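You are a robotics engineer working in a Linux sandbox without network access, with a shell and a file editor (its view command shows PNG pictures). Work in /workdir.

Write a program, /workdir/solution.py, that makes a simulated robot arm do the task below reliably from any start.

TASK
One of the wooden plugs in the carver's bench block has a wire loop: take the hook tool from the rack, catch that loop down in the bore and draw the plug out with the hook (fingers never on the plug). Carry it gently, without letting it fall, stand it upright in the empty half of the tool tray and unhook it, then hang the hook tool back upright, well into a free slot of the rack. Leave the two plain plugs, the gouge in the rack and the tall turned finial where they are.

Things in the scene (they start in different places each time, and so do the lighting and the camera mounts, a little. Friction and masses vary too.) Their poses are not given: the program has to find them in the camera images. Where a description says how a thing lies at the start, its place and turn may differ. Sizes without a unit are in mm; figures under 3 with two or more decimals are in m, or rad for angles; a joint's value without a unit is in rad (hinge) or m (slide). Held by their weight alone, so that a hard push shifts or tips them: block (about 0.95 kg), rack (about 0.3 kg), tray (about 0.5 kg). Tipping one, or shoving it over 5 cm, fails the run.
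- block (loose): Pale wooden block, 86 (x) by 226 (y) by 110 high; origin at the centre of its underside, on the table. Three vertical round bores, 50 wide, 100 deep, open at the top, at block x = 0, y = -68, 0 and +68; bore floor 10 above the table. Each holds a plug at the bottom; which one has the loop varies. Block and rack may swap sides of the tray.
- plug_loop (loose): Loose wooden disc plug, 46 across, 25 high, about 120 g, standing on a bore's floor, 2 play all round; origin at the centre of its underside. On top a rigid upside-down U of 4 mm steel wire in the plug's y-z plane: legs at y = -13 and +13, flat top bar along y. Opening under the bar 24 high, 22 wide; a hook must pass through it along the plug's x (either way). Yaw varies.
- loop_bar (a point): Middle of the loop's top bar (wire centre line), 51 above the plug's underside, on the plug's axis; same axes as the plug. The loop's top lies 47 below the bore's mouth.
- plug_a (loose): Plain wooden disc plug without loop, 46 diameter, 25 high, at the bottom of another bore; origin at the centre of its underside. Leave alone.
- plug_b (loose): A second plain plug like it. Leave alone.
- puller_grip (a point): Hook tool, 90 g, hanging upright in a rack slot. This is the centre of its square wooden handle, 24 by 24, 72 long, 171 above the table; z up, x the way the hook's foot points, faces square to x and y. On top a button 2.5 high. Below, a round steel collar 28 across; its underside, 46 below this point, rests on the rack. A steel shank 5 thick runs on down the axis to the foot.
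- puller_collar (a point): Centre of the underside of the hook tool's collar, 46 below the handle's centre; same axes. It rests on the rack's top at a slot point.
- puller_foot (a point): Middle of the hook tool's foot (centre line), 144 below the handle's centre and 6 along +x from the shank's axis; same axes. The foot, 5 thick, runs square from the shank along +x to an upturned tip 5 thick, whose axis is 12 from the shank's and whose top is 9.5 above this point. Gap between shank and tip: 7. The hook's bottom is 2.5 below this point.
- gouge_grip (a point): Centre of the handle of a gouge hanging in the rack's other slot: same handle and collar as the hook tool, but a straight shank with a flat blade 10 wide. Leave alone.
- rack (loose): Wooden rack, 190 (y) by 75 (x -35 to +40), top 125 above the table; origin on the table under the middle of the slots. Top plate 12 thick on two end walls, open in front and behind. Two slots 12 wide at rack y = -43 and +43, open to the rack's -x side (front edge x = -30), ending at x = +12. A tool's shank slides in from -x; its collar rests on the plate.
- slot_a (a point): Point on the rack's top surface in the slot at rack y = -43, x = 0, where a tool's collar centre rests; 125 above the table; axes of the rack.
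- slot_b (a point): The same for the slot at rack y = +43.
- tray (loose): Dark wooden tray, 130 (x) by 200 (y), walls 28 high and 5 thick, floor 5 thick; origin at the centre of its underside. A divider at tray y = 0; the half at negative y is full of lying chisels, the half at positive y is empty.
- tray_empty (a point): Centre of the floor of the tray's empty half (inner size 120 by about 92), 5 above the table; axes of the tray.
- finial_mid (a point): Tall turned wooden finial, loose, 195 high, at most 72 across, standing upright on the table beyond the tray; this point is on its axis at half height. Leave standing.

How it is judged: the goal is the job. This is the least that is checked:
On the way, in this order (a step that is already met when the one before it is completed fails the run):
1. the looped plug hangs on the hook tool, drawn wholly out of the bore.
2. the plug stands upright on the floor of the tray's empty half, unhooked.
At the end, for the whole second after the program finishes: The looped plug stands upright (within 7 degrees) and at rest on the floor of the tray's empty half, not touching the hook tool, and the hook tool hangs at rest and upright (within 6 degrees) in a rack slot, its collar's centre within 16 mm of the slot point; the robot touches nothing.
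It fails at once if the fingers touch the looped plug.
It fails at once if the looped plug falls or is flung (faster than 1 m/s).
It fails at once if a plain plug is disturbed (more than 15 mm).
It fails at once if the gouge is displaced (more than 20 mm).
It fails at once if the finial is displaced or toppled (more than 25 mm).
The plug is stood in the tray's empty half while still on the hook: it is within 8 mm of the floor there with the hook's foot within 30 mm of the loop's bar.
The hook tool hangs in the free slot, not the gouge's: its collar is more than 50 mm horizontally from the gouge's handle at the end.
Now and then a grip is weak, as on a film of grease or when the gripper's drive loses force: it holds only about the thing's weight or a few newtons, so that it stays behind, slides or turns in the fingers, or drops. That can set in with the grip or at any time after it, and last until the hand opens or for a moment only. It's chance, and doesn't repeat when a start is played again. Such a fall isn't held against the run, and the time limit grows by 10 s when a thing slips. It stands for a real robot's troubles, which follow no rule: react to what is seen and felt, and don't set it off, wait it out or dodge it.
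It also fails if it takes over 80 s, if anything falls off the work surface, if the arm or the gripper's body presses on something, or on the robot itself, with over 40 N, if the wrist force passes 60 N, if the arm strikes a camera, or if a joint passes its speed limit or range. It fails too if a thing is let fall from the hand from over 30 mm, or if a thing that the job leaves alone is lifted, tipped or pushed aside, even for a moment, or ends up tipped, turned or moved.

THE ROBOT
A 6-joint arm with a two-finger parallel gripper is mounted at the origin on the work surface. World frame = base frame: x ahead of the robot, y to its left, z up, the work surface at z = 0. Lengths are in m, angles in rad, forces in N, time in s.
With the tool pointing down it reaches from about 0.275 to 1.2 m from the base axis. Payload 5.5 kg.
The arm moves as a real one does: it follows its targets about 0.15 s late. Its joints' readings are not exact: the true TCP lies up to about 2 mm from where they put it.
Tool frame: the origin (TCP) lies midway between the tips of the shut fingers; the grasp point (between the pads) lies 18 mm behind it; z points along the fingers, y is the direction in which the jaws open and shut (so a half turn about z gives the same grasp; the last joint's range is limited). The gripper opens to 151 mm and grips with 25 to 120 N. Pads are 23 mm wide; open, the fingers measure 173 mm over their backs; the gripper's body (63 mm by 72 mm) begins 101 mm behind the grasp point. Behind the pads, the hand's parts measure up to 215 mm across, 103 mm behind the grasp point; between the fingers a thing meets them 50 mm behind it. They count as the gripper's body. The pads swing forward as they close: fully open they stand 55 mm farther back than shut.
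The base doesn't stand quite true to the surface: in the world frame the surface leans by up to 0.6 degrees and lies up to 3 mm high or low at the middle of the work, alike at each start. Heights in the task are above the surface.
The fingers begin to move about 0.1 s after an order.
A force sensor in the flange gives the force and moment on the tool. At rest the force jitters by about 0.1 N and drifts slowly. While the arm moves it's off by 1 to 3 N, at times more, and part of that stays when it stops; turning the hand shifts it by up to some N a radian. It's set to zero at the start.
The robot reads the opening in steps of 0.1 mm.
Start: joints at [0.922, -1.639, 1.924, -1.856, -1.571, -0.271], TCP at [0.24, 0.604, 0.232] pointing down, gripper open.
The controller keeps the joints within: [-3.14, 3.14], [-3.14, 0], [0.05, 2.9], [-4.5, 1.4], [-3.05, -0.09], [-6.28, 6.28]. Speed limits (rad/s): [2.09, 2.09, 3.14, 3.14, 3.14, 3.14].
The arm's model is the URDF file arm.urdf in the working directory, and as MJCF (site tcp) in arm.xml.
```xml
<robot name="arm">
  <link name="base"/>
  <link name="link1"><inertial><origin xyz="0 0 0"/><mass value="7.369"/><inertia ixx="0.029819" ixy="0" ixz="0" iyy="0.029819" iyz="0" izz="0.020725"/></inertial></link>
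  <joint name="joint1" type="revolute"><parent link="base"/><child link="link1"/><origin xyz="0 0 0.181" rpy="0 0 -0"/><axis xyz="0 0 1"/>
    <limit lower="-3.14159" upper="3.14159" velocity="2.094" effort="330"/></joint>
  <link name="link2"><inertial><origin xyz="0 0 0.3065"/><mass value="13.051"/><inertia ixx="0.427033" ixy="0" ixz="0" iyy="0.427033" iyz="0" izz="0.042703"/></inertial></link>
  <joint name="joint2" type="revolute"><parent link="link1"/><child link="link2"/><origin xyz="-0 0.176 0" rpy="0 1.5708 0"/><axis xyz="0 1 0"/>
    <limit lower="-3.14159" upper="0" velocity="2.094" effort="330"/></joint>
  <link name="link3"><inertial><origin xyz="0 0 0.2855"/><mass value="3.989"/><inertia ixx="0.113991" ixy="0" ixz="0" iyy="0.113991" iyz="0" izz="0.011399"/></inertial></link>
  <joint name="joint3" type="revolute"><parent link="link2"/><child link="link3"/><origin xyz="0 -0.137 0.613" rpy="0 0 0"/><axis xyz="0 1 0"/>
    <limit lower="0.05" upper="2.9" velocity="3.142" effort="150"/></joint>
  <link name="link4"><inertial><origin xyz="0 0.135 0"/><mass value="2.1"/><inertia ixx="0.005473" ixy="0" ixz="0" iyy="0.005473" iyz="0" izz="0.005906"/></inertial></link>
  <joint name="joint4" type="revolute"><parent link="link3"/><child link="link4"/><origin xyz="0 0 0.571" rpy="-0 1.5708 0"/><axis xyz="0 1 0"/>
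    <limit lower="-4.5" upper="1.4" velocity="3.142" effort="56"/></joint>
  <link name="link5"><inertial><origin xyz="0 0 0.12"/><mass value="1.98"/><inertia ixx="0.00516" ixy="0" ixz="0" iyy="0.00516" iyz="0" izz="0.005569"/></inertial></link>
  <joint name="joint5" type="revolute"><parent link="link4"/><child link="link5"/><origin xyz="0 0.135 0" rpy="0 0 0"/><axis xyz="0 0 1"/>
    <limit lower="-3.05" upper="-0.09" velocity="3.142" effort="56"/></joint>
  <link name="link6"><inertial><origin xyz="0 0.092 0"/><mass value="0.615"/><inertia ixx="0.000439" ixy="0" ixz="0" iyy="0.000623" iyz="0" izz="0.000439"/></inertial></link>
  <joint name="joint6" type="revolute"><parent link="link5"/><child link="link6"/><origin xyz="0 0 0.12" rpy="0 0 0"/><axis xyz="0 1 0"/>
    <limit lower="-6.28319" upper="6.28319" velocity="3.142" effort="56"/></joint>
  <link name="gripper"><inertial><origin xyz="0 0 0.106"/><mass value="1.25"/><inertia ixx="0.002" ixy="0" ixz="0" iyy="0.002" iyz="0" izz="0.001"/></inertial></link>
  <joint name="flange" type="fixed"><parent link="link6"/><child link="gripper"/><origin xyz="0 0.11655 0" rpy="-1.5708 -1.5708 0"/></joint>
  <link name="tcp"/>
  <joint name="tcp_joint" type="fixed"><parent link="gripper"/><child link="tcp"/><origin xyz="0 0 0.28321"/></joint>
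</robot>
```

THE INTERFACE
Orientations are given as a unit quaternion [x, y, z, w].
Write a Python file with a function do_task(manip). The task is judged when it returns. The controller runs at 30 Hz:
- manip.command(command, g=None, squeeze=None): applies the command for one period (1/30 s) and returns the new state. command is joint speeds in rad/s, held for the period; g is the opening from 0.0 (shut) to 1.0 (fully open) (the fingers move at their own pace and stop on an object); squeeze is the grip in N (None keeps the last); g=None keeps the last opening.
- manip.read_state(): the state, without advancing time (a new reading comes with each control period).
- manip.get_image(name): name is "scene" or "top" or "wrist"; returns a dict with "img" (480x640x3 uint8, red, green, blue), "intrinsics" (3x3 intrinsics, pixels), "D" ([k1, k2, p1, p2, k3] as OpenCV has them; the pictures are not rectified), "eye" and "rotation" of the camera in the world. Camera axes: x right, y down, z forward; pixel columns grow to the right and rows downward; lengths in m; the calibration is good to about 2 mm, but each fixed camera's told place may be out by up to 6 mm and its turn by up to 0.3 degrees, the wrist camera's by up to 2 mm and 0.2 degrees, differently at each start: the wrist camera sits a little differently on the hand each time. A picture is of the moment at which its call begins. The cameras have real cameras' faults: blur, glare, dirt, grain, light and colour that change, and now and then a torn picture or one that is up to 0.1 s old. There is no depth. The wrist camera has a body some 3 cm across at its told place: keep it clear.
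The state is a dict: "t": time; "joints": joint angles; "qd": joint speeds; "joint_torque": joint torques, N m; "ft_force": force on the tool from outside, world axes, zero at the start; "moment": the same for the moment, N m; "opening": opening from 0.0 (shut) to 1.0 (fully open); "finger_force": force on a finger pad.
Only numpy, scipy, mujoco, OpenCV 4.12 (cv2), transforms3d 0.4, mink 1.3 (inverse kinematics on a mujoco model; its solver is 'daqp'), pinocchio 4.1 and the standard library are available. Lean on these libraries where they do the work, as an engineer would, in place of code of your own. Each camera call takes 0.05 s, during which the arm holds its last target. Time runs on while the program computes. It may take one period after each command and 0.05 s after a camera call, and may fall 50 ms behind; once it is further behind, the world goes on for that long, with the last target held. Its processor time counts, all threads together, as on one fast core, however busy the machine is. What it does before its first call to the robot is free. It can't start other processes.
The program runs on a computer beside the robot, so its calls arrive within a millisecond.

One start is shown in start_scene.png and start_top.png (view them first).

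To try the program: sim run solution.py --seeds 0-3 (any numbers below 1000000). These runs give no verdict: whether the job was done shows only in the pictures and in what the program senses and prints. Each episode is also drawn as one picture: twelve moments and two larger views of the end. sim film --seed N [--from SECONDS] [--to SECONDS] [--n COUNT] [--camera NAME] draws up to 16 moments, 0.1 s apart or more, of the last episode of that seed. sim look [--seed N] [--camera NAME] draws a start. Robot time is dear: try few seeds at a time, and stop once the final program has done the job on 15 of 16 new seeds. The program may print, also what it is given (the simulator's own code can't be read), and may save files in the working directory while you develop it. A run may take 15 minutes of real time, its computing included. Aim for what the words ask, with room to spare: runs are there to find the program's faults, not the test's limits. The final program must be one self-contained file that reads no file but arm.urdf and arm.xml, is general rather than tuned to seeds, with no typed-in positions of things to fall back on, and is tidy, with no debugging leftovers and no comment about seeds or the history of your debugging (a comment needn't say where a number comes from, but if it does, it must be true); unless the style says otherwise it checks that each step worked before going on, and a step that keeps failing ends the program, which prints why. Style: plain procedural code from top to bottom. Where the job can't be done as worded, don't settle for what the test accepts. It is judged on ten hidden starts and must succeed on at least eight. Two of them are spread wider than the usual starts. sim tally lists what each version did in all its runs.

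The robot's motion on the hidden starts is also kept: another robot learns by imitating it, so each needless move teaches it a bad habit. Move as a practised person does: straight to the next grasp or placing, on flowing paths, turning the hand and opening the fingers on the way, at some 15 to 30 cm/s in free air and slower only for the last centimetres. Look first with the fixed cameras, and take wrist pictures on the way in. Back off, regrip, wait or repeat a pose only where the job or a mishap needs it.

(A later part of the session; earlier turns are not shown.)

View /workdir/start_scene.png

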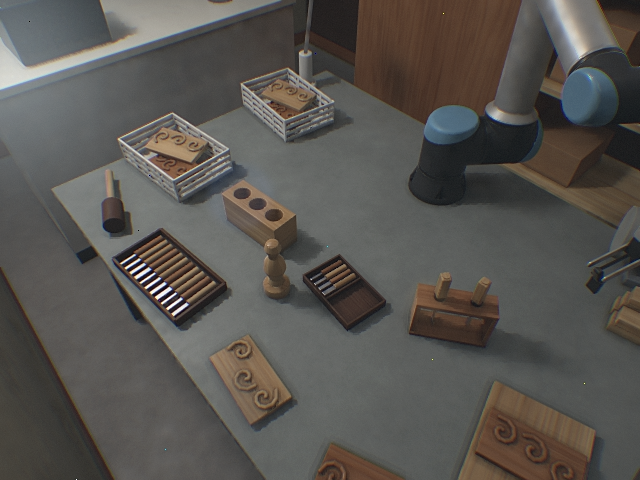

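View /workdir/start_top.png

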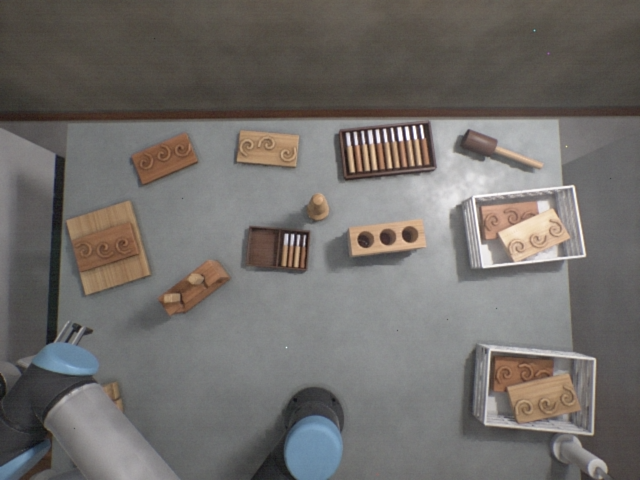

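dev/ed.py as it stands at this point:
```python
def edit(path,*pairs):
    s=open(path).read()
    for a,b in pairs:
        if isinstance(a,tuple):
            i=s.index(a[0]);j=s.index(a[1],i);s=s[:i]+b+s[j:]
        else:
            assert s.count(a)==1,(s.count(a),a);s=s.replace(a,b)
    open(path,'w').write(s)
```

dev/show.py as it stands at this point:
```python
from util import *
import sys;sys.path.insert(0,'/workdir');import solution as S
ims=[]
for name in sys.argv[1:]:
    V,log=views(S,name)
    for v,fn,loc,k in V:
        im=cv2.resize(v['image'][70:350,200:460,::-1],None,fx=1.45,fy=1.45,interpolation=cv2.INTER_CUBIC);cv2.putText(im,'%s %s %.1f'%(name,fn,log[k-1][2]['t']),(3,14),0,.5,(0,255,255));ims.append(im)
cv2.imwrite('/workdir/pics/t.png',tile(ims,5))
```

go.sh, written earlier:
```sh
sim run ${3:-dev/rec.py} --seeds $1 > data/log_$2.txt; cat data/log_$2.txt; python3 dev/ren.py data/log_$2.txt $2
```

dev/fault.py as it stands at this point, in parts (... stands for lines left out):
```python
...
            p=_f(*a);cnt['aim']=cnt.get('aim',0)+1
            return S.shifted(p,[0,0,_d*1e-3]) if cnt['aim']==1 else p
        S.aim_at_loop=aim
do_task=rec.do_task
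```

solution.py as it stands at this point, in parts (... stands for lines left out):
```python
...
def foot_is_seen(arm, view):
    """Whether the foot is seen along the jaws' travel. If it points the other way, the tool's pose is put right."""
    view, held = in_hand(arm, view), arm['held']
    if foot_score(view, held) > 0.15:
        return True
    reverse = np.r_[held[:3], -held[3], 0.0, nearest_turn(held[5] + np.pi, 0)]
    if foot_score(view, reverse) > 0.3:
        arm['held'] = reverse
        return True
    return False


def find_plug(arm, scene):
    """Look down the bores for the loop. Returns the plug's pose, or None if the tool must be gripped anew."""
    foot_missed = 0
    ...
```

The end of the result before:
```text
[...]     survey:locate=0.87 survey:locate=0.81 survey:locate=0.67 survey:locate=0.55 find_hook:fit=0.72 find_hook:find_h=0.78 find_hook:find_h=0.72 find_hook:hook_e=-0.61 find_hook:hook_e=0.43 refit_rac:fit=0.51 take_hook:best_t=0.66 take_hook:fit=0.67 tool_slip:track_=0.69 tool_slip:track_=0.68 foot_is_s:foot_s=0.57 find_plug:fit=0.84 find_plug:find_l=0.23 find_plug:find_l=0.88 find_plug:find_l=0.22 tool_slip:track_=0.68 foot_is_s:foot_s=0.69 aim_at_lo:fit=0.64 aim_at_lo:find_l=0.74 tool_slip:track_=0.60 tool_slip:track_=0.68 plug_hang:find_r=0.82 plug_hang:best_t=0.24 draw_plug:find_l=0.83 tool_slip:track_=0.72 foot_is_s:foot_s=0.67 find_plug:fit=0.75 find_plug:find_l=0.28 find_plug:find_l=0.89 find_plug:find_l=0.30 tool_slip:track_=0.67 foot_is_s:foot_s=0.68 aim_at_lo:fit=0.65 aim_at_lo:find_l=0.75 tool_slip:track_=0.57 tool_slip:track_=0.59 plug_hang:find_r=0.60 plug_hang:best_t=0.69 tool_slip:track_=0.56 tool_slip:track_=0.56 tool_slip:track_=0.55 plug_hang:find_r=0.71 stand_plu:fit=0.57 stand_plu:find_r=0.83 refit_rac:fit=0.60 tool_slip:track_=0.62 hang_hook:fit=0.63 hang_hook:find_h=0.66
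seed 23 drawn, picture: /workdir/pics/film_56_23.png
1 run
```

```bash
cd /workdir; cat > dev/e5.py <<'E'
from ed import edit
edit('/workdir/solution.py',
(("    if foot_score(view, held) > 0.15:","def find_plug("),'''    reverse = np.r_[held[:3], -held[3], 0.0, nearest_turn(held[5] + np.pi, 0)]
    ahead, behind = foot_score(view, held), foot_score(view, reverse)
    if behind > max(0.3, ahead + 0.2):
        arm['held'] = reverse
    return ahead > 0.15 or behind > 0.35


'''))
edit('/workdir/dev/fault.py',("do_task=rec.do_task","""    if f.startswith('tilt:'):
        # grips with the hand tilted, so that the tool sits turned in the fingers without the program knowing
        def take(arm,scene,_f=S.take_hook,_d=np.radians(float(f.split(':')[1]))):
            cnt['take']=cnt.get('take',0)+1
            if cnt['take']>1: return _f(arm,scene)
            hook=scene['hook'];yaw=scene['grasp_yaw']=S.nearest_turn(hook[5]+np.pi/2,arm['pose'][5],np.pi)
            g=S.make_pose(S.place(hook,S.GRIP),yaw,_d);g[:3]-=S.rotation(g)[:,2]*.018
            arm['opening']=S.AJAR;S.travel(arm,[(S.shifted(g,.085*S.UP),.27),(g,.1)],.4);S.settle(arm);S.close_fingers(arm)
            out=-.07*S.heading(scene['rack'][5])+.045*S.UP
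            S.travel(arm,[(S.shifted(g,.035*S.UP),.08),(S.shifted(g,out),.1)])
            arm['held']=S.make_pose(S.COLLAR_IN_HAND*S.UP,S.nearest_turn(hook[5]-yaw,0))
        S.take_hook=take
    if f.startswith('weak:'):
        def weak(arm,_f=S.grip_is_weak,_fn=f.split(':')[1]):
            if sys._getframe(1).f_code.co_name==_fn and not cnt.get(_fn): cnt[_fn]=1;return True
            return _f(arm)
        S.grip_is_weak=weak
do_task=rec.do_task"""))
E
python3 dev/e5.py
echo "slide:find_plug:25:4 weak:stand_plug" > dev/fault.txt; bash dev/go.sh 24 f dev/fault.py | grep -v survey:
echo "turn:90 slide:draw_plug:50:5" > dev/fault.txt; bash dev/go.sh 25 f dev/fault.py| grep -v survey:
echo "tilt:7" > dev/fault.txt; bash dev/go.sh 26 f dev/fault.py| grep -v survey:
echo "tilt:-15" > dev/fault.txt; bash dev/go.sh 27 f dev/fault.py| grep -v survey:
```

```text
seed 24: ran (31.98 s, 1.13 s of it while the program computed)
  peaks (forces smoothed over 0.04 s; joint_speed as a share of its limit): {'wrist_N': 8.46, 'joint_speed': 0.44}
  printed:
    577212314329
    The grip is weak; resting the hook on the plug and gripping again.
    Done: the plug stands in the tray and the hook tool hangs in the rack.
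    finger force [31. 31. 89. 90.]
seed 24 drawn, picture: /workdir/pics/film_57_24.png
1 run
seed 25: ran (47.8 s, 1.07 s of it while the program computed)
  peaks (forces smoothed over 0.04 s; joint_speed as a share of its limit): {'wrist_N': 25.04, 'joint_speed': 0.57}
  printed:
    654894253028
    The hook has met resistance in the bore; backing out.
    The tool has slipped: its foot moved 10 mm.
    The foot does not point along the jaws.
    The tool sits badly in the fingers; hanging it up to grip it again.
    The tool has slipped: its foot moved 5 mm.
    Done: the plug stands in the tray and the hook tool hangs in the rack.
    finger force [17. 17. 32. 94.]
seed 25 drawn, picture: /workdir/pics/film_58_25.png
1 run
seed 26: ran (25.77 s, 0.53 s of it while the program computed)
  peaks (forces smoothed over 0.04 s; joint_speed as a share of its limit): {'wrist_N': 15.21, 'joint_speed': 0.53}
  printed:
    818154621026
    The tool has slipped: its foot moved 16 mm.
    Done: the plug stands in the tray and the hook tool hangs in the rack.
    finger force [26. 32. 92. 95.]
seed 26 drawn, picture: /workdir/pics/film_59_26.png
1 run
seed 27: ran (40.83 s, 1.14 s of it while the program computed)
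  peaks (forces smoothed over 0.04 s; joint_speed as a share of its limit): {'wrist_N': 20.04, 'joint_speed': 0.37}
  printed:
    915567001672
    The tool has slipped: its foot moved 42 mm.
    The tool sits badly in the fingers; hanging it up to grip it again.
    Done: the plug stands in the tray and the hook tool hangs in the rack.
    finger force [26. 32. 32. 96.]
seed 27 drawn, picture: /workdir/pics/film_60_27.png
1 run
```

View /workdir/pics/film_60_27.png

```bash
cd /workdir; python3 dev/show.py f25; cp pics/t.png pics/t2.png; cat solution.py
```

View /workdir/pics/t2.png

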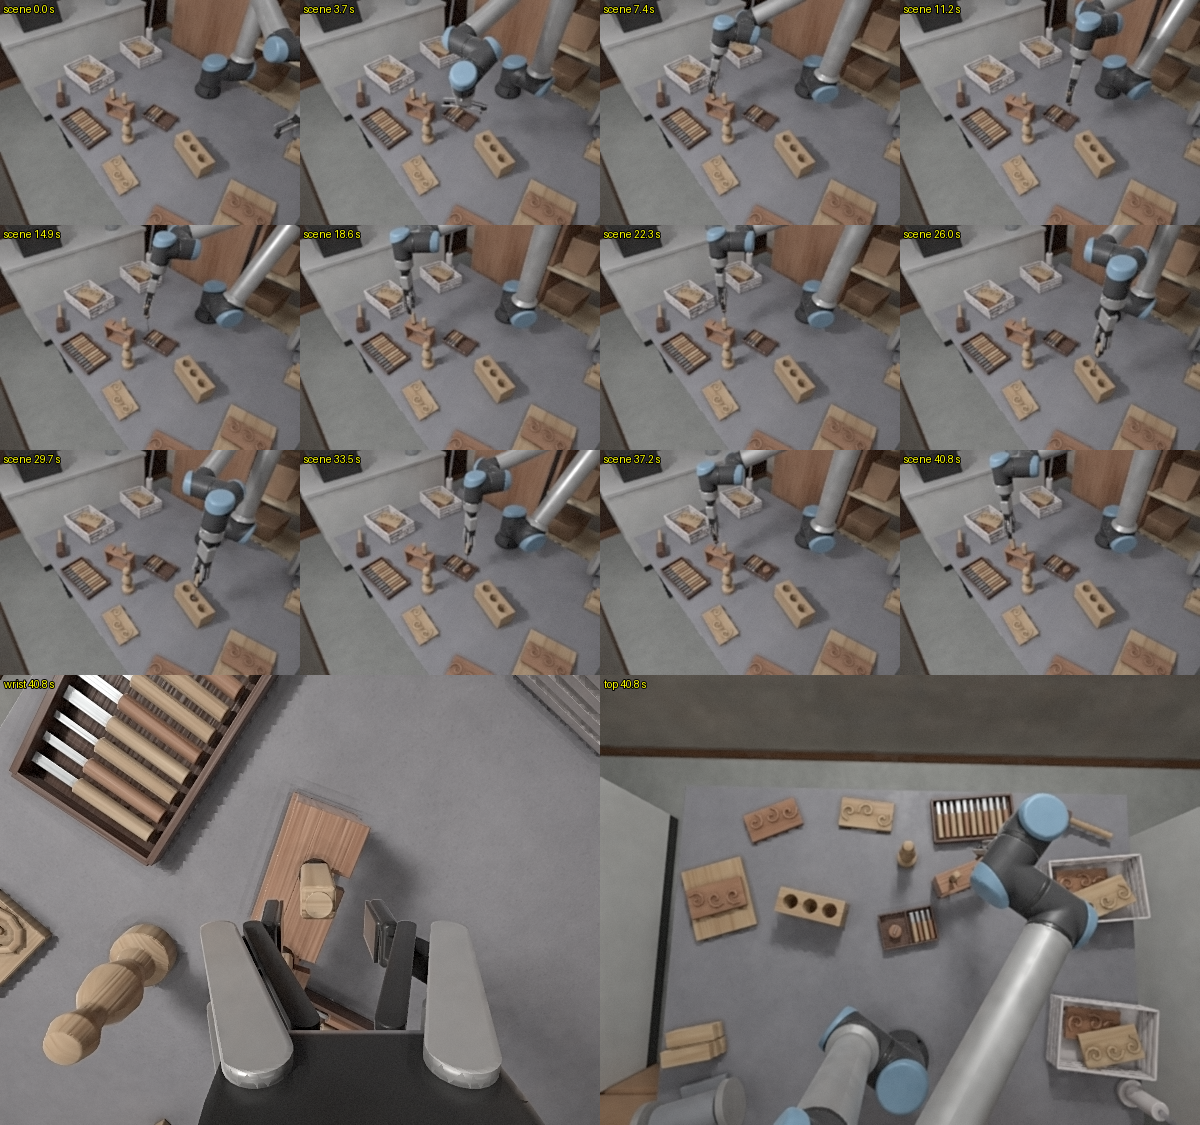

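```text
"""Draw the looped plug out of the bench block with the hook tool and stand it in the tray.

Things are found by matching the edges of their known shapes to the pictures: first in the two
fixed cameras, then, exactly, in the wrist camera. The hook is measured in the same wrist pictures
as the loop and the slot, so the errors of the camera's mount and of the joint readings cancel.

A pose is [x, y, z, roll, pitch, yaw] in m and rad. Shapes are drawn in mm. The hand's frame lies
at the TCP, with z up along the hand, x towards the wrist camera and y along the jaws' travel.
"""
import os

import cv2
import mink
import mujoco
import numpy as np
from scipy.optimize import minimize
from scipy.spatial.transform import Rotation

cv2.setNumThreads(1)
MM, DEG = 1e-3, np.pi / 180
COORDINATES, UNITS = ('x', 'y', 'z', 'roll', 'pitch', 'yaw'), np.repeat([MM, DEG], 3)
UP = np.array([0.0, 0.0, 1.0])
TRIES = 3


class JobFailed(Exception):
    """A step kept failing; the message says why."""


# ---------------------------------------------------------------- poses

def make_pose(position, yaw=0.0, pitch=0.0):
    return np.r_[position, 0.0, pitch, yaw]


def rotation(pose):
    return Rotation.from_euler('xyz', pose[..., 3:]).as_matrix()


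def place(pose, points):
    """Points given in mm in a thing's frame, in m in the frame that its pose is given in."""
    return np.asarray(points) * MM @ rotation(pose).T + pose[:3]


def shifted(pose, offset=(0, 0, 0), turn=0.0):
    return pose + make_pose(offset, turn)


def heading(yaw):
    return np.array([np.cos(yaw), np.sin(yaw), 0.0])


def nearest_turn(yaw, reference, period=2 * np.pi):
    return yaw - period * np.round((yaw - reference) / period)


# ---------------------------------------------------------------- shapes
# An edge sample is a row [point, direction]. A shape has fixed 'edges', and 'rods', upright
# 'prisms' and 'balls' whose outlines depend on the view; its 'solids' hide what lies behind them.

def line(start, end, gap):
    start, span = np.array(start, float), np.subtract(end, start)
    length = np.linalg.norm(span)
    count = max(1, round(length / gap))
    along = (np.arange(count)[:, None] + 0.5) / count
    return np.c_[start + along * span, np.tile(span / length, (count, 1))]


def rectangle(x0, x1, y0, y1, z, gap=6):
    corners = [(x0, y0, z), (x1, y0, z), (x1, y1, z), (x0, y1, z)]
    return np.vstack([line(corners[i - 1], corners[i], gap) for i in range(4)])


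def section(half_x, half_y, radius, gap=2):
    """A rounded rectangle round the z axis, anticlockwise."""
    angle = np.radians(np.arange(2.5, 365, 5))
    x = radius * np.cos(angle) + (half_x - radius) * np.sign(np.cos(angle))
    y = radius * np.sin(angle) + (half_y - radius) * np.sign(np.sin(angle))
    run = np.r_[0, np.cumsum(np.hypot(np.diff(x), np.diff(y)))]
    even = np.linspace(0, run[-1], round(run[-1] / gap), endpoint=False)
    points = np.c_[np.interp(even, run, x), np.interp(even, run, y), 0 * even]
    tangent = np.roll(points, -1, 0) - np.roll(points, 1, 0)
    return np.c_[points, tangent / np.linalg.norm(tangent, axis=1)[:, None]]


def circle(centre, radius, gap=2):
    return section(radius, radius, radius, gap) + np.r_[centre, 0, 0, 0]


def boxes(solids, extra_edges):
    edges = list(extra_edges)
    for x0, x1, y0, y1, z0, z1 in solids:
        edges += [rectangle(x0, x1, y0, y1, z) for z in (z0, z1)]
        edges += [line((x, y, z0), (x, y, z1), 6) for x in (x0, x1) for y in (y0, y1)]
    return {'edges': np.vstack(edges), 'solids': solids}


BORES = (-68, 0, 68)
BORE_RADIUS, BORE_FLOOR, BLOCK_TOP = 25, 10, 110
SLOTS = (-43, 43)
RACK_TOP = 125
TRAY_TOP = 28
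TRAY_EMPTY = (0, 48.5, 5)
PLUG_TOP, BAR = 25, 51          # above the plug's underside
COLLAR, GRIP, FOOT = (0, 0, 0), (0, 0, 46), (6, 0, -98)     # points of the hook tool

BLOCK = boxes([(-43, 43, -113, 113, 0, BLOCK_TOP)],
              [circle((0, y, BLOCK_TOP), BORE_RADIUS, 4) for y in BORES])
RACK = boxes([(-30, 35, -95, 95, 113, RACK_TOP), (-30, 35, -95, -84.5, 8, 113),
              (-30, 35, 84.5, 95, 8, 113), (-35, 40, -95, 95, 0, 8)],
             [line((-30, y + side, RACK_TOP), (12, y + side, RACK_TOP), 6)
              for y in SLOTS for side in (-6, 6)])
TRAY = boxes([(-65, 65, -100, 100, 0, TRAY_TOP)], [line((-60, 0, TRAY_TOP), (60, 0, TRAY_TOP), 6)])
TRAY_WALLS = boxes([(-65, 65, -100, 100, 0, TRAY_TOP)],
                   [rectangle(-60, 60, y0, y1, TRAY_TOP) for y0, y1 in ((-95, -2), (2, 95))])
FINIAL = {'balls': [(17, 36), (92, 30), (173, 22)]}
HANDLE = {'prisms': [(section(12, 12, 4.5), 12.3, 80), (section(13.5, 13.5, 13.5), 0, 11),
                     (section(9.3, 9.3, 9.3), 81.5, 85)],
          'solids': [(-10.8, 10.8, -10.8, 10.8, 9, 82)]}
SHANK = {'rods': [(line((0, 0, -50), (0, 0, -68), 1), 2.5)]}
LOWER_SHANK = {'rods': [(line((0, 0, -72), (0, 0, -95), 1), 2.5)]}
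BLADE = {'edges': np.vstack([line((0, y, -72), (0, y, -95), 1) for y in (-5, 5)])}
CROOK = {'rods': [(line((3, 0, -98), (13, 0, -98), 1), 2.5), (line((12, 0, -98), (12, 0, -90), 1), 2.5)]}
FOOT_SIDES = [{'edges': line((4, y, -98), (13, y, -98), 0.5)} for y in (-2.5, 2.5)]
HOOK_TOOL = {**HANDLE, 'rods': [(line((0, 0, -45), (0, 0, -98), 2), 2.5)] + CROOK['rods']}
LOOP = {'rods': [(line((0, -13, BAR), (0, 13, BAR), 1), 2)]
        + [(line((0, y, BAR), (0, y, 35), 2), 2) for y in (-13, 13)]}
PLUG_RIM = {'edges': circle((0, 0, PLUG_TOP), 23, 3)}


# ---------------------------------------------------------------- pictures

def edge_field(image, blur):
    """Per pixel, the cosine and sine of twice the edge normal's angle, scaled from 0 for mere grain
    to 1 for a clear edge; and the edge's contrast as a multiple of the grain."""
    smooth = cv2.GaussianBlur(np.sqrt(image.astype(np.float32) + 4), (0, 0), blur)
    light_and_hue = cv2.transform(smooth, np.float32([[0.33, 0.34, 0.33], [0.8, 0, -0.8]]))
    gx, gy = cv2.Sobel(light_and_hue, -1, 1, 0), cv2.Sobel(light_and_hue, -1, 0, 1)
    xx, yy, xy = (cv2.transform(term, np.float32([[1, 1]])) for term in (gx * gx, gy * gy, gx * gy))
    grain = max(8 * np.median((xx + yy)[::4, ::4]), 1.0)
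    energy = xx + yy + grain
    return cv2.merge([(xx - yy) / energy, 2 * xy / energy]), np.sqrt(energy / grain)


def make_view(shots):
    """An undistorted view from one picture, or from the median of three, which outvotes a bad one.
    Its 'edges' give scores from 0 to 1; its 'sharp_edges' peak more narrowly, for exact fits."""
    shot, image = shots[-1], shots[-1]['img']
    if len(shots) == 3:
        first, second = shots[0]['img'], shots[1]['img']
        image = np.maximum(np.minimum(first, second), np.minimum(np.maximum(first, second), image))
    lens = np.array(shot['intrinsics'], float)
    image = cv2.undistort(image, lens, np.array(shot['D'], float))
    edges, contrast = edge_field(image, 0.9)
    return {'image': image, 'edges': edges, 'sharp_edges': edges * np.sqrt(contrast)[..., None], 'lens': lens,
            'eye': np.array(shot['eye'], float), 'axes': Rotation.from_quat(shot['rotation']).as_matrix()}


def camera_matrix(view):
    return view['lens'] @ np.c_[view['axes'].T, -view['axes'].T @ view['eye']]


def project(view, points):
    rays = (points - view['eye']) @ view['axes'] @ view['lens'].T
    return rays[..., :2] / rays[..., 2:]


def outline(view, shape, pose):
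    """The shape's edge samples seen in the view, and the weights that pick their edge direction."""
    eye = (view['eye'] - pose[:3]) @ rotation(pose) / MM
    parts = [shape.get('edges', np.zeros((0, 6)))]
    for axis, radius in shape.get('rods', ()):
        side = np.cross(axis[:, 3:], eye - axis[:, :3])
        side *= radius / np.linalg.norm(side, axis=1)[:, None]
        parts += [axis + np.c_[sign * side, 0 * side] for sign in (-1, 1)]
    for rim, z0, z1 in shape.get('prisms', ()):
        sight = eye - rim[:, :3]
        facing = np.cross(sight, rim[:, 3:])[:, 2] > 0
        bearing = np.cross(sight, eye)[:, 2] / (sight[:, :2] @ eye[:2])
        parts += [rim + np.r_[0, 0, z1, 0, 0, 0], rim[facing] + np.r_[0, 0, z0, 0, 0, 0]]
        parts += [line((x, y, z0), (x, y, z1), 3) for x, y in rim[[bearing.argmin(), bearing.argmax()], :2]]
    for z, radius in shape.get('balls', ()):
        square_on = Rotation.align_vectors([eye - z * UP], [UP])[0]
        rim = circle((0, 0, 0), radius, 8)
        parts.append(np.c_[square_on.apply(rim[:, :3]) + z * UP, square_on.apply(rim[:, 3:])])
    edges = np.vstack(parts)
    for solid in shape.get('solids', ()):
        walls = np.reshape(solid, (3, 2)).T + [[0.3], [-0.3]]
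        hits = (walls[:, None] - edges[:, :3]) / (eye - edges[:, :3])
        enter, leave = hits.min(0).max(1), hits.max(0).min(1)
        edges = edges[(enter >= leave) | (leave <= 0)]
    points = edges[:, :3]
    run = project(view, place(pose, points + edges[:, 3:])) - project(view, place(pose, points))
    angle, length = 2 * np.arctan2(run[:, 1], run[:, 0]), np.linalg.norm(run, axis=1)
    weights = -np.c_[np.cos(angle), np.sin(angle)] * (length / length.sum())[:, None]
    return np.c_[points * MM, np.ones(len(points))].T.astype(np.float32), weights.astype(np.float32)


def match(view, seen, poses, field='edges'):
    """For each pose, the mean strength of the picture's edges along the outline."""
    points, weights = seen
    poses = np.atleast_2d(poses)
    camera = camera_matrix(view)
    maps = camera[:, :3] @ np.concatenate([rotation(poses), poses[:, :3, None]], 2)
    maps[:, :, 3] += camera[:, 3]
    scores = []
    for first in range(0, len(maps), 64):
        rays = maps[first:first + 64].astype(np.float32) @ points
        values = cv2.remap(view[field], rays[:, 0] / rays[:, 2], rays[:, 1] / rays[:, 2], cv2.INTER_LINEAR)
        scores.append(values.reshape(len(rays), -1) @ weights.ravel())
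    return np.concatenate(scores)


def grid(pose, **spans):
    """Poses round this one; each named coordinate has a (reach, step) in mm or degrees."""
    axes = [np.zeros(1)] * 6
    for name, (reach, step) in spans.items():
        count = round(reach / step)
        axes[COORDINATES.index(name)] = np.arange(-count, count + 1) * step
    return pose + np.stack(np.meshgrid(*axes, indexing='ij'), -1).reshape(-1, 6) * UNITS


def best_of(view, shape, poses):
    """The best of some poses that are turned much alike, and its score."""
    seen = outline(view, shape, poses.mean(0))
    pose = poses[match(view, seen, poses, 'sharp_edges').argmax()]
    return pose, match(view, seen, pose)[0]


def best_turn(view, shape, pose, turns, **spans):
    """The best pose in a grid that is searched at each of the turns (degrees), and its score."""
    return max((best_of(view, shape, grid(shifted(pose, turn=turn * DEG), **spans)) for turn in turns),
               key=lambda result: result[1])


def fit(view, shape, pose, **spans):
    """Search a grid round the pose, then polish the named coordinates. Returns pose and score."""
    pose, _ = best_of(view, shape, grid(pose, **spans))
    seen = outline(view, shape, pose)
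    free = np.array([np.diag(UNITS)[COORDINATES.index(name)] * step for name, (_, step) in spans.items()])
    simplex = np.vstack([np.zeros(len(free)), np.eye(len(free)) / 2])
    result = minimize(lambda x: -match(view, seen, pose + x @ free, 'sharp_edges')[0], simplex[0],
                      method='Nelder-Mead', bounds=[(-2, 2)] * len(free),
                      options={'initial_simplex': simplex, 'xatol': 0.04, 'fatol': 1.0, 'maxfev': 120})
    pose = pose + result.x @ free
    return pose, match(view, seen, pose)[0]


# ---------------------------------------------------------------- the fixed cameras

CELL = 0.004
PLAN_CORNER, PLAN_SIZE, PLAN_BORDER = np.array([0.12, -0.72]), (230, 360), 32


def top_face_candidates(views, shape, height, taken):
    """Poses at which the shape's top face best fits both views, each laid flat at that height."""
    edges = shape['edges'][shape['edges'][:, 2] == height][::2]
    yaws = np.radians(np.arange(-90, 90, 5))
    width, depth = np.subtract(PLAN_SIZE, 2 * PLAN_BORDER)
    to_world = np.array([[CELL, 0, PLAN_CORNER[0]], [0, CELL, PLAN_CORNER[1]], [0, 0, height * MM], [0, 0, 1]])
    total = np.zeros((len(yaws), depth, width), np.float32)
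    for view in views:
        plan = cv2.warpPerspective(view['image'], camera_matrix(view) @ to_world, PLAN_SIZE,
                                   flags=cv2.INTER_LINEAR | cv2.WARP_INVERSE_MAP, borderMode=cv2.BORDER_REPLICATE)
        field = edge_field(plan, 0.8)[0]
        along = [cv2.transform(field, -np.float32([[np.cos(2 * a), np.sin(2 * a)]])) for a in yaws]
        for layer, yaw in zip(total, yaws):
            cells = np.rint(place(make_pose([0, 0, 0], yaw), edges[:, :3]) / CELL).astype(int) + PLAN_BORDER
            ways = np.rint((np.arctan2(edges[:, 4], edges[:, 3]) + yaw - yaws[0]) / (yaws[1] - yaws[0]))
            votes = np.zeros_like(layer)
            for (i, j, _), way in zip(cells, ways.astype(int) % len(yaws)):
                votes += along[way][j:j + depth, i:i + width]
            layer += cv2.dilate(votes, np.ones((3, 3)))
    best = total.max(0)
    places = PLAN_CORNER + (np.dstack(np.meshgrid(np.arange(width), np.arange(depth))) + PLAN_BORDER) * CELL
    for other in taken:
        best[np.linalg.norm(places - other[:2], axis=2) < 0.09] = 0
    candidates = []
    for _ in range(4):
        j, i = np.unravel_index(best.argmax(), best.shape)
        candidates.append(make_pose([*places[j, i], 0], yaws[total[:, j, i].argmax()]))
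        best[np.linalg.norm(places - places[j, i], axis=2) < 0.02] = 0
    return candidates


def locate(views, shape, height, taken):
    """The best candidate when the whole shape is matched, letting each camera be a little out."""
    results = []
    for pose in top_face_candidates(views, shape, height, taken):
        poses = grid(pose, x=(12, 3), y=(12, 3), yaw=(2.5, 2.5))
        scores = [match(view, outline(view, shape, pose), poses) for view in views]
        results.append((np.mean([poses[s.argmax()] for s in scores], 0), np.mean([s.max() for s in scores])))
    return max(results, key=lambda result: result[1])


def locate_finial(views, tray, taken):
    """The finial, searched for beyond the tray and away from the things already found."""
    centre = make_pose(tray[:3] + [0.22, 0, 0])
    poses = grid(centre, x=(200, 4), y=(320, 4))
    rows = len(np.unique(poses[:, 0]))
    scores = sum(cv2.dilate(match(view, outline(view, FINIAL, centre), poses).reshape(rows, -1),
                            np.ones((3, 3))) for view in views).ravel() / len(views)
    for other in taken:
        scores[np.linalg.norm(poses[:, :2] - other[:2], axis=1) < 0.07] = 0
    return poses[scores.argmax()], scores.max()


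def turn_to_empty_half(view, tray):
    """Of the tray's two turns, the one that has the plainer half at positive y."""
    floor = np.array([(x, y, 12) for x in range(-40, 41, 4) for y in range(22, 76, 3)])
    turns = [tray, shifted(tray, turn=np.pi)]
< truncated lines 312-614 >
...he way, see how the tool now hangs and find the way anew."""
    for _ in range(TRIES):
        legs = route(arm, scene, hand_at(arm['held'], point, target, yaw), laden)
        if move(arm, legs, 0.8 if laden else 0.4, heed_grip=True):
            return
        update_grip(arm, look(arm))
    raise JobFailed('the hook tool keeps slipping or bumping on the way')


# ---------------------------------------------------------------- the job

HANG, THREAD, REST = 46.5, 33.5, 28     # the foot above the plug's underside: lifting it, passing
                                        # through the loop, lying on the plug
SLOT_FRONT = (-70, 45)                  # the collar's rack x and height above the plate, out of the slot
BESIDE_LOOP = 0.0135                    # from a bore's axis to midway between the loop's wire and the wall


def survey(arm):
    """The block, tray, rack and finial, roughly, from the fixed cameras."""
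    for _ in range(TRIES):
        views = [make_view([arm['manip'].get_image(name) for _ in range(3)]) for name in ('top', 'scene')]
        block, block_score = locate(views, BLOCK, BLOCK_TOP, [])
        tray, tray_score = locate(views, TRAY, TRAY_TOP, [block])
        rack, rack_score = locate(views, RACK, RACK_TOP, [block, tray])
        finial, finial_score = locate_finial(views, tray, [block, tray, rack])
        if min(block_score, tray_score, rack_score) > 0.4 and finial_score > 0.2:
            return {'block': block, 'tray': turn_to_empty_half(views[0], tray), 'rack': rack, 'finial': finial}
    raise JobFailed('the block, tray, rack and finial are not all to be seen by the fixed cameras')


def rack_viewpoints(scene):
    """Hand poses for looking in under the rack's plate from behind, those clear of the finial first."""
    rack, ranked = scene['rack'], []
    for swing in np.radians([0, 15, -15, 30, -30]):
        way = heading(rack[5] + swing)
        eye = rack[:3] + 0.3 * way + 0.32 * UP
        sight = np.vstack([np.linspace(place(rack, (0, y, 25)), eye, 40)[:25] for y in SLOTS])
        clear = np.linalg.norm(sight[:, :2] - scene['finial'][:2], axis=1).min()
        ranked.append((min(clear, 0.045), make_pose(rack[:3] + 0.085 * way + 0.215 * UP, rack[5] + swing, 0.75)))
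    return [pose for _, pose in sorted(ranked, key=lambda entry: -entry[0])]


def find_hook(arm, scene):
    """Look under the rack's plate to tell the hook tool from the gouge."""
    for pose in rack_viewpoints(scene)[:TRIES]:
        travel(arm, [(pose, FREE)], 0.6)
        view = look(arm)
        hand = hand_pose(arm['state']['joints'])
        arm['mount'] = {'eye': (view['eye'] - hand[:3]) @ rotation(hand), 'axes': rotation(hand).T @ view['axes']}
        rack, rack_score = fit(view, RACK, scene['rack'], x=(18, 2), y=(18, 2), z=(0, 3), yaw=(4, 2))
        handles, scores = zip(*[find_handle(view, rack, slot) for slot in SLOTS])
        evidence = [hook_evidence(view, handle) for handle in handles]
        which = np.argmax(evidence)
        if min(rack_score, scores[which]) > 0.4 and evidence[which] > max(0.1, evidence[1 - which] + 0.3):
            scene.update(rack=rack, slot=SLOTS[which], gouge=handles[1 - which],
                         hook=turn_to_foot(view, handles[which], rack))
            return
    raise JobFailed('the hook tool cannot be told from the gouge')


def refit_rack(scene, view):
    """Place the rack as it is seen from where the hand is now. Its height stays the one at which
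    the tool was grasped, so that the collar is put back just where it lay."""
    rack, score = fit(view, RACK, scene['rack'], x=(7, 1), y=(7, 1), yaw=(0, 0.5))
    if score > 0.25:
        scene['rack'] = rack


def levelled(scene, pose):
    """The surface is nearly level, so half of a thing's height above the rack is taken for error."""
    return shifted(pose, (scene['rack'][2] - pose[2]) / 2 * UP)


def slot_point(scene, x, rise):
    return place(scene['rack'], (x, scene['slot'], RACK_TOP + rise))


def collar_at(arm, scene, x, rise):
    """The hand pose with the collar in line with the slot, at this rack x and height above the plate."""
    return hand_at(arm['held'], COLLAR, slot_point(scene, x, rise), tool_yaw(arm))


def take_hook(arm, scene):
    """Grasp the handle with the foot pointing along the jaws' travel, and slide the tool out."""
    for attempt in range(TRIES + 1):
        hook = scene['hook']
        scene['grasp_yaw'] = nearest_turn(hook[5] + np.pi / 2, arm['pose'][5], np.pi)
        grasp = make_pose(place(hook, GRIP) - PAD_BACK * UP, scene['grasp_yaw'])
        arm['opening'] = AJAR
        from_above = [] if attempt else [(shifted(grasp, 0.085 * UP), FREE), (shifted(grasp, 0.015 * UP), 0.15)]
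        travel(arm, from_above + [(grasp, CAREFUL)], 0.4)
        settle(arm)
        gripped = close_fingers(arm)
        view = glance(arm, 3)
        refit_rack(scene, view)
        view = in_hand(arm, view)
        held = make_pose(COLLAR_IN_HAND * UP, nearest_turn(hook[5] - grasp[5], 0))
        held, _ = best_turn(view, HANDLE, held, np.arange(-18, 19, 6), x=(8, 1), y=(4, 1))
        arm['held'], score = fit(view, HANDLE, held, x=(0, 0.5), y=(0, 0.5), yaw=(0, 3))
        if score > 0.3:
            scene['hook'] = make_pose(hook[:3], tool_yaw(arm))
        if gripped and score > 0.3:
            x = (hook[:3] - scene['rack'][:3]) @ heading(scene['rack'][5]) / MM
            travel(arm, [(collar_at(arm, scene, x, 35), 0.08)])
            if not (tool_slipped(arm, glance(arm), HANDLE) or grip_is_weak(arm)):
                travel(arm, [(collar_at(arm, scene, *SLOT_FRONT), NEAR)])
                return
            tool_slipped(arm, look(arm), HANDLE)
            move(arm, [(collar_at(arm, scene, x, 0.5), CAREFUL)])
            settle(arm)
        print('The grip on the handle does not hold; gripping again.')
        open_fingers(arm, AJAR)
        arm['squeeze'] = SQUEEZE
    raise JobFailed('the hook tool cannot be lifted from the rack')


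def foot_is_seen(arm, view):
    """Whether the foot is seen along the jaws' travel. If it points the other way, the tool's pose is put right."""
    view, held = in_hand(arm, view), arm['held']
    reverse = np.r_[held[:3], -held[3], 0.0, nearest_turn(held[5] + np.pi, 0)]
    ahead, behind = foot_score(view, held), foot_score(view, reverse)
    if behind > max(0.3, ahead + 0.2):
        arm['held'] = reverse
    return ahead > 0.15 or behind > 0.35


def find_plug(arm, scene):
    """Look down the bores for the loop. Returns the plug's pose, or None if the tool must be gripped anew."""
    foot_missed = 0
    for attempt in range(TRIES):
        yaw = arm['pose'][5] + (np.pi / 4 if attempt else 0.0)
        above = place(scene['block'], (0, 0, BLOCK_TOP + 27)) - 0.072 * heading(yaw)
        carry(arm, scene, FOOT, above, yaw + arm['held'][5])
        view = look(arm)
        update_grip(arm, view)
        foot_seen = foot_is_seen(arm, view)
        foot_missed += not foot_seen
        if foot_missed == 2:
            print('The foot does not point along the jaws.')
            arm['held'] = make_pose(arm['held'][:3], 0.0)
        if not sits_well(arm['held']):
            return None
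        block, block_score = fit(view, BLOCK, scene['block'], x=(18, 2), y=(18, 2), z=(0, 3), yaw=(4, 2))
        plugs, scores = zip(*[find_loop(view, block, bore) for bore in BORES])
        second, first = np.argsort(scores)[-2:]
        if foot_seen and block_score > 0.4 and scores[first] > max(0.4, scores[second] + 0.12):
            scene.update(block=block, bore=BORES[first])
            return plugs[first]
    raise JobFailed('no loop is to be seen in the bores')


def regrip_on_plug(arm, plug, yaw):
    """Rest the hook on the standing plug, which pushes a weakly held tool back up, then open the
    fingers just long enough to take a new grip."""
    print('The grip is weak; resting the hook on the plug and gripping again.')
    tool_slipped(arm, look(arm))
    foot, pushed_back = place(plug, REST * UP), shifted(arm['held'], (COLLAR_IN_HAND - arm['held'][2]) * UP)
    move(arm, [(hand_at(arm['held'], FOOT, foot, yaw), CAREFUL), (hand_at(pushed_back, FOOT, foot, yaw), SLOW)])
    tool_slipped(arm, look(arm))
    held = arm['held']
    open_fingers(arm, 0.03)
    arm['squeeze'] = SQUEEZE
    close_fingers(arm)
    arm['held'], score = fit(in_hand(arm, glance(arm, 3)), HANDLE, held, x=(12, 1), y=(0, 1), roll=(7, 0.5))
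    if score < 0.3:
        raise JobFailed('the hook tool was lost while gripping it again')


def plug_hangs(arm, view, over_bore=False):
    """Whether the plug is seen on the hook. Over a bore, whose mouth is like its rim, the loop decides."""
    view = in_hand(arm, view)
    plug, score = find_rim(view, np.r_[place(arm['held'], FOOT - HANG * UP), arm['held'][3:]], 7)
    if over_bore:
        return best_turn(view, LOOP, plug, np.arange(-30, 31, 10), x=(2.4, 0.8), y=(2.4, 0.8))[1] > 0.42
    return score > 0.45


def aim_at_loop(arm, scene, plug):
    """Turn the hook square to the loop just over the bore, and measure the plug again from there.
    Returns its pose, with x the way the foot points, or None if the hook cannot go down."""
    yaw = nearest_turn(plug[5], tool_yaw(arm), np.pi)
    over = place(scene['block'], (0, scene['bore'], BLOCK_TOP + 20)) - BESIDE_LOOP * heading(yaw)
    travel(arm, [(hand_at(arm['held'], FOOT, over, yaw), 0.15)], 0.4)
    view = look(arm)
    update_grip(arm, view)
    foot_is_seen(arm, view)
    scene['block'], _ = fit(view, BLOCK, scene['block'], x=(6, 2), y=(6, 2), yaw=(0, 1))
    plug, score = find_loop(view, scene['block'], scene['bore'])
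    if score < 0.35 or np.cos(tool_yaw(arm) - yaw) < 0 or not sits_well(arm['held']):
        return None
    floor = place(levelled(scene, scene['block']), (0, scene['bore'], BORE_FLOOR))
    return make_pose([*plug[:2], floor[2]], nearest_turn(plug[5], yaw, np.pi))


def draw_plug(arm, scene, plug):
    """Lower the hook beside the loop, pass it under the bar and lift. True if the plug has come."""
    yaw, under, mouth = plug[5], plug[:3], BLOCK_TOP - BORE_FLOOR
    centre = np.r_[place(scene['block'], (0, scene['bore'], 0))[:2], under[2]]
    beside = (under + centre) / 2 - BESIDE_LOOP * heading(yaw)

    def foot_at(point, height):
        return hand_at(arm['held'], FOOT, point + height * MM * UP, yaw)

    if move(arm, [(foot_at(beside, mouth + 8), CAREFUL), (foot_at(beside, THREAD + 7), CAREFUL),
                  (foot_at(beside, THREAD), SLOW), (foot_at(under, THREAD), SLOW)]):
        for _ in range(TRIES):
            if not move(arm, [(foot_at(under, HANG), SLOW), (foot_at(centre, HANG + 20), CAREFUL)]):
                break
            if tool_slipped(arm, glance(arm)) or grip_is_weak(arm):
                regrip_on_plug(arm, plug, yaw)
                continue
            if not move(arm, [(foot_at(centre, HANG + mouth + 24), NEAR)]):
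                break
            view = glance(arm)
            update_grip(arm, view)
            if plug_hangs(arm, view, over_bore=True) or find_loop(look(arm), scene['block'], scene['bore'])[1] < 0.5:
                return True
            print('The hook has missed the loop.')
            return False
        move(arm, [(foot_at(under, THREAD), CAREFUL)])
    print('The hook has met resistance in the bore; backing out.')
    out = foot_at(beside, mouth + 27)
    move(arm, [(np.r_[out[:2], arm['pose'][2], out[3:]], SLOW)])
    travel(arm, [(out, CAREFUL)])
    return False


def stand_plug(arm, scene):
    """Carry the plug to the tray, stand it there and unhook it. False if it is not on the hook."""
    yaw = tool_yaw(arm)
    carry(arm, scene, FOOT, place(scene['tray'], TRAY_EMPTY + (HANG + 47) * UP), yaw, laden=True)
    view = look(arm)
    update_grip(arm, view)
    if not (plug_hangs(arm, view) or plug_hangs(arm, look(arm))):
        print('The plug is not on the hook.')
        return False
    scene['tray'], score = fit(view, TRAY_WALLS, scene['tray'], x=(18, 2), y=(18, 2), z=(0, 2), yaw=(4, 2))
    if score < 0.3:
        raise JobFailed('the tray is not where it was seen')
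    plug = make_pose(place(levelled(scene, scene['tray']), TRAY_EMPTY), yaw)

    def foot_at(x, height):
        return hand_at(arm['held'], FOOT, place(plug, (x, 0, height)), yaw)

    for attempt in range(TRIES):
        height, back = THREAD - 2 * attempt, 21 + 4 * attempt
        move(arm, [(foot_at(0, HANG + 10), NEAR), (foot_at(0, height), SLOW)])
        if grip_is_weak(arm):
            regrip_on_plug(arm, plug, yaw)
            move(arm, [(foot_at(0, height), SLOW)])
        out = foot_at(-back, BAR + 24)
        move(arm, [(np.r_[out[:2], arm['pose'][2], out[3:]], 0.05), (out, 0.08)])
        if find_rim(glance(arm), plug, 8)[1] > 0.45 or find_rim(look(arm), plug, 12)[1] > 0.45:
            scene['plug'] = plug
            return True
        view = look(arm)
        update_grip(arm, view)
        if not plug_hangs(arm, view):
            raise JobFailed('the plug is not standing where it was put in the tray')
    raise JobFailed('the plug does not come off the hook')


def hang_hook(arm, scene):
    """Slide the tool into its slot, let it go, rise clear and see that it hangs there."""
    yaw = scene['grasp_yaw'] + arm['held'][5]
    carry(arm, scene, COLLAR, slot_point(scene, *SLOT_FRONT), yaw)
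    view = look(arm)
    refit_rack(scene, view)
    update_grip(arm, view)
    arm['held'], _ = fit(in_hand(arm, view), HOOK_TOOL, arm['held'], x=(3, 0.5), roll=(2, 0.25))
    travel(arm, [(collar_at(arm, scene, -50, 34), NEAR), (collar_at(arm, scene, 0, 12), 0.09)])
    move(arm, [(collar_at(arm, scene, 0, 0.5), SLOW)])
    settle(arm)
    open_fingers(arm, AJAR)
    arm['squeeze'] = SQUEEZE
    travel(arm, [(make_pose(slot_point(scene, 0, 105), arm['pose'][5]), 0.18)], 0.4)
    handle, score = find_handle(look(arm), scene['rack'], scene['slot'])
    if score < 0.35:
        raise JobFailed('the hook tool is not hanging in its slot')
    scene['hook'] = make_pose(handle[:3], nearest_turn(handle[5], yaw, np.pi / 2))


def do_task(manip):
    arm = start_arm(manip)
    try:
        scene = survey(arm)
        find_hook(arm, scene)
        take_hook(arm, scene)
        for _ in range(TRIES + 1):
            if not sits_well(arm['held']):
                print('The tool sits badly in the fingers; hanging it up to grip it again.')
                hang_hook(arm, scene)
                take_hook(arm, scene)
            plug = find_plug(arm, scene)
            if plug is not None:
                plug = aim_at_loop(arm, scene, plug)
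            if plug is not None and draw_plug(arm, scene, plug) and stand_plug(arm, scene):
                break
        else:
            raise JobFailed('the plug could not be drawn out and brought to the tray')
        hang_hook(arm, scene)
        print('Done: the plug stands in the tray and the hook tool hangs in the rack.')
    except JobFailed as reason:
        print('Stopped:', reason)
```

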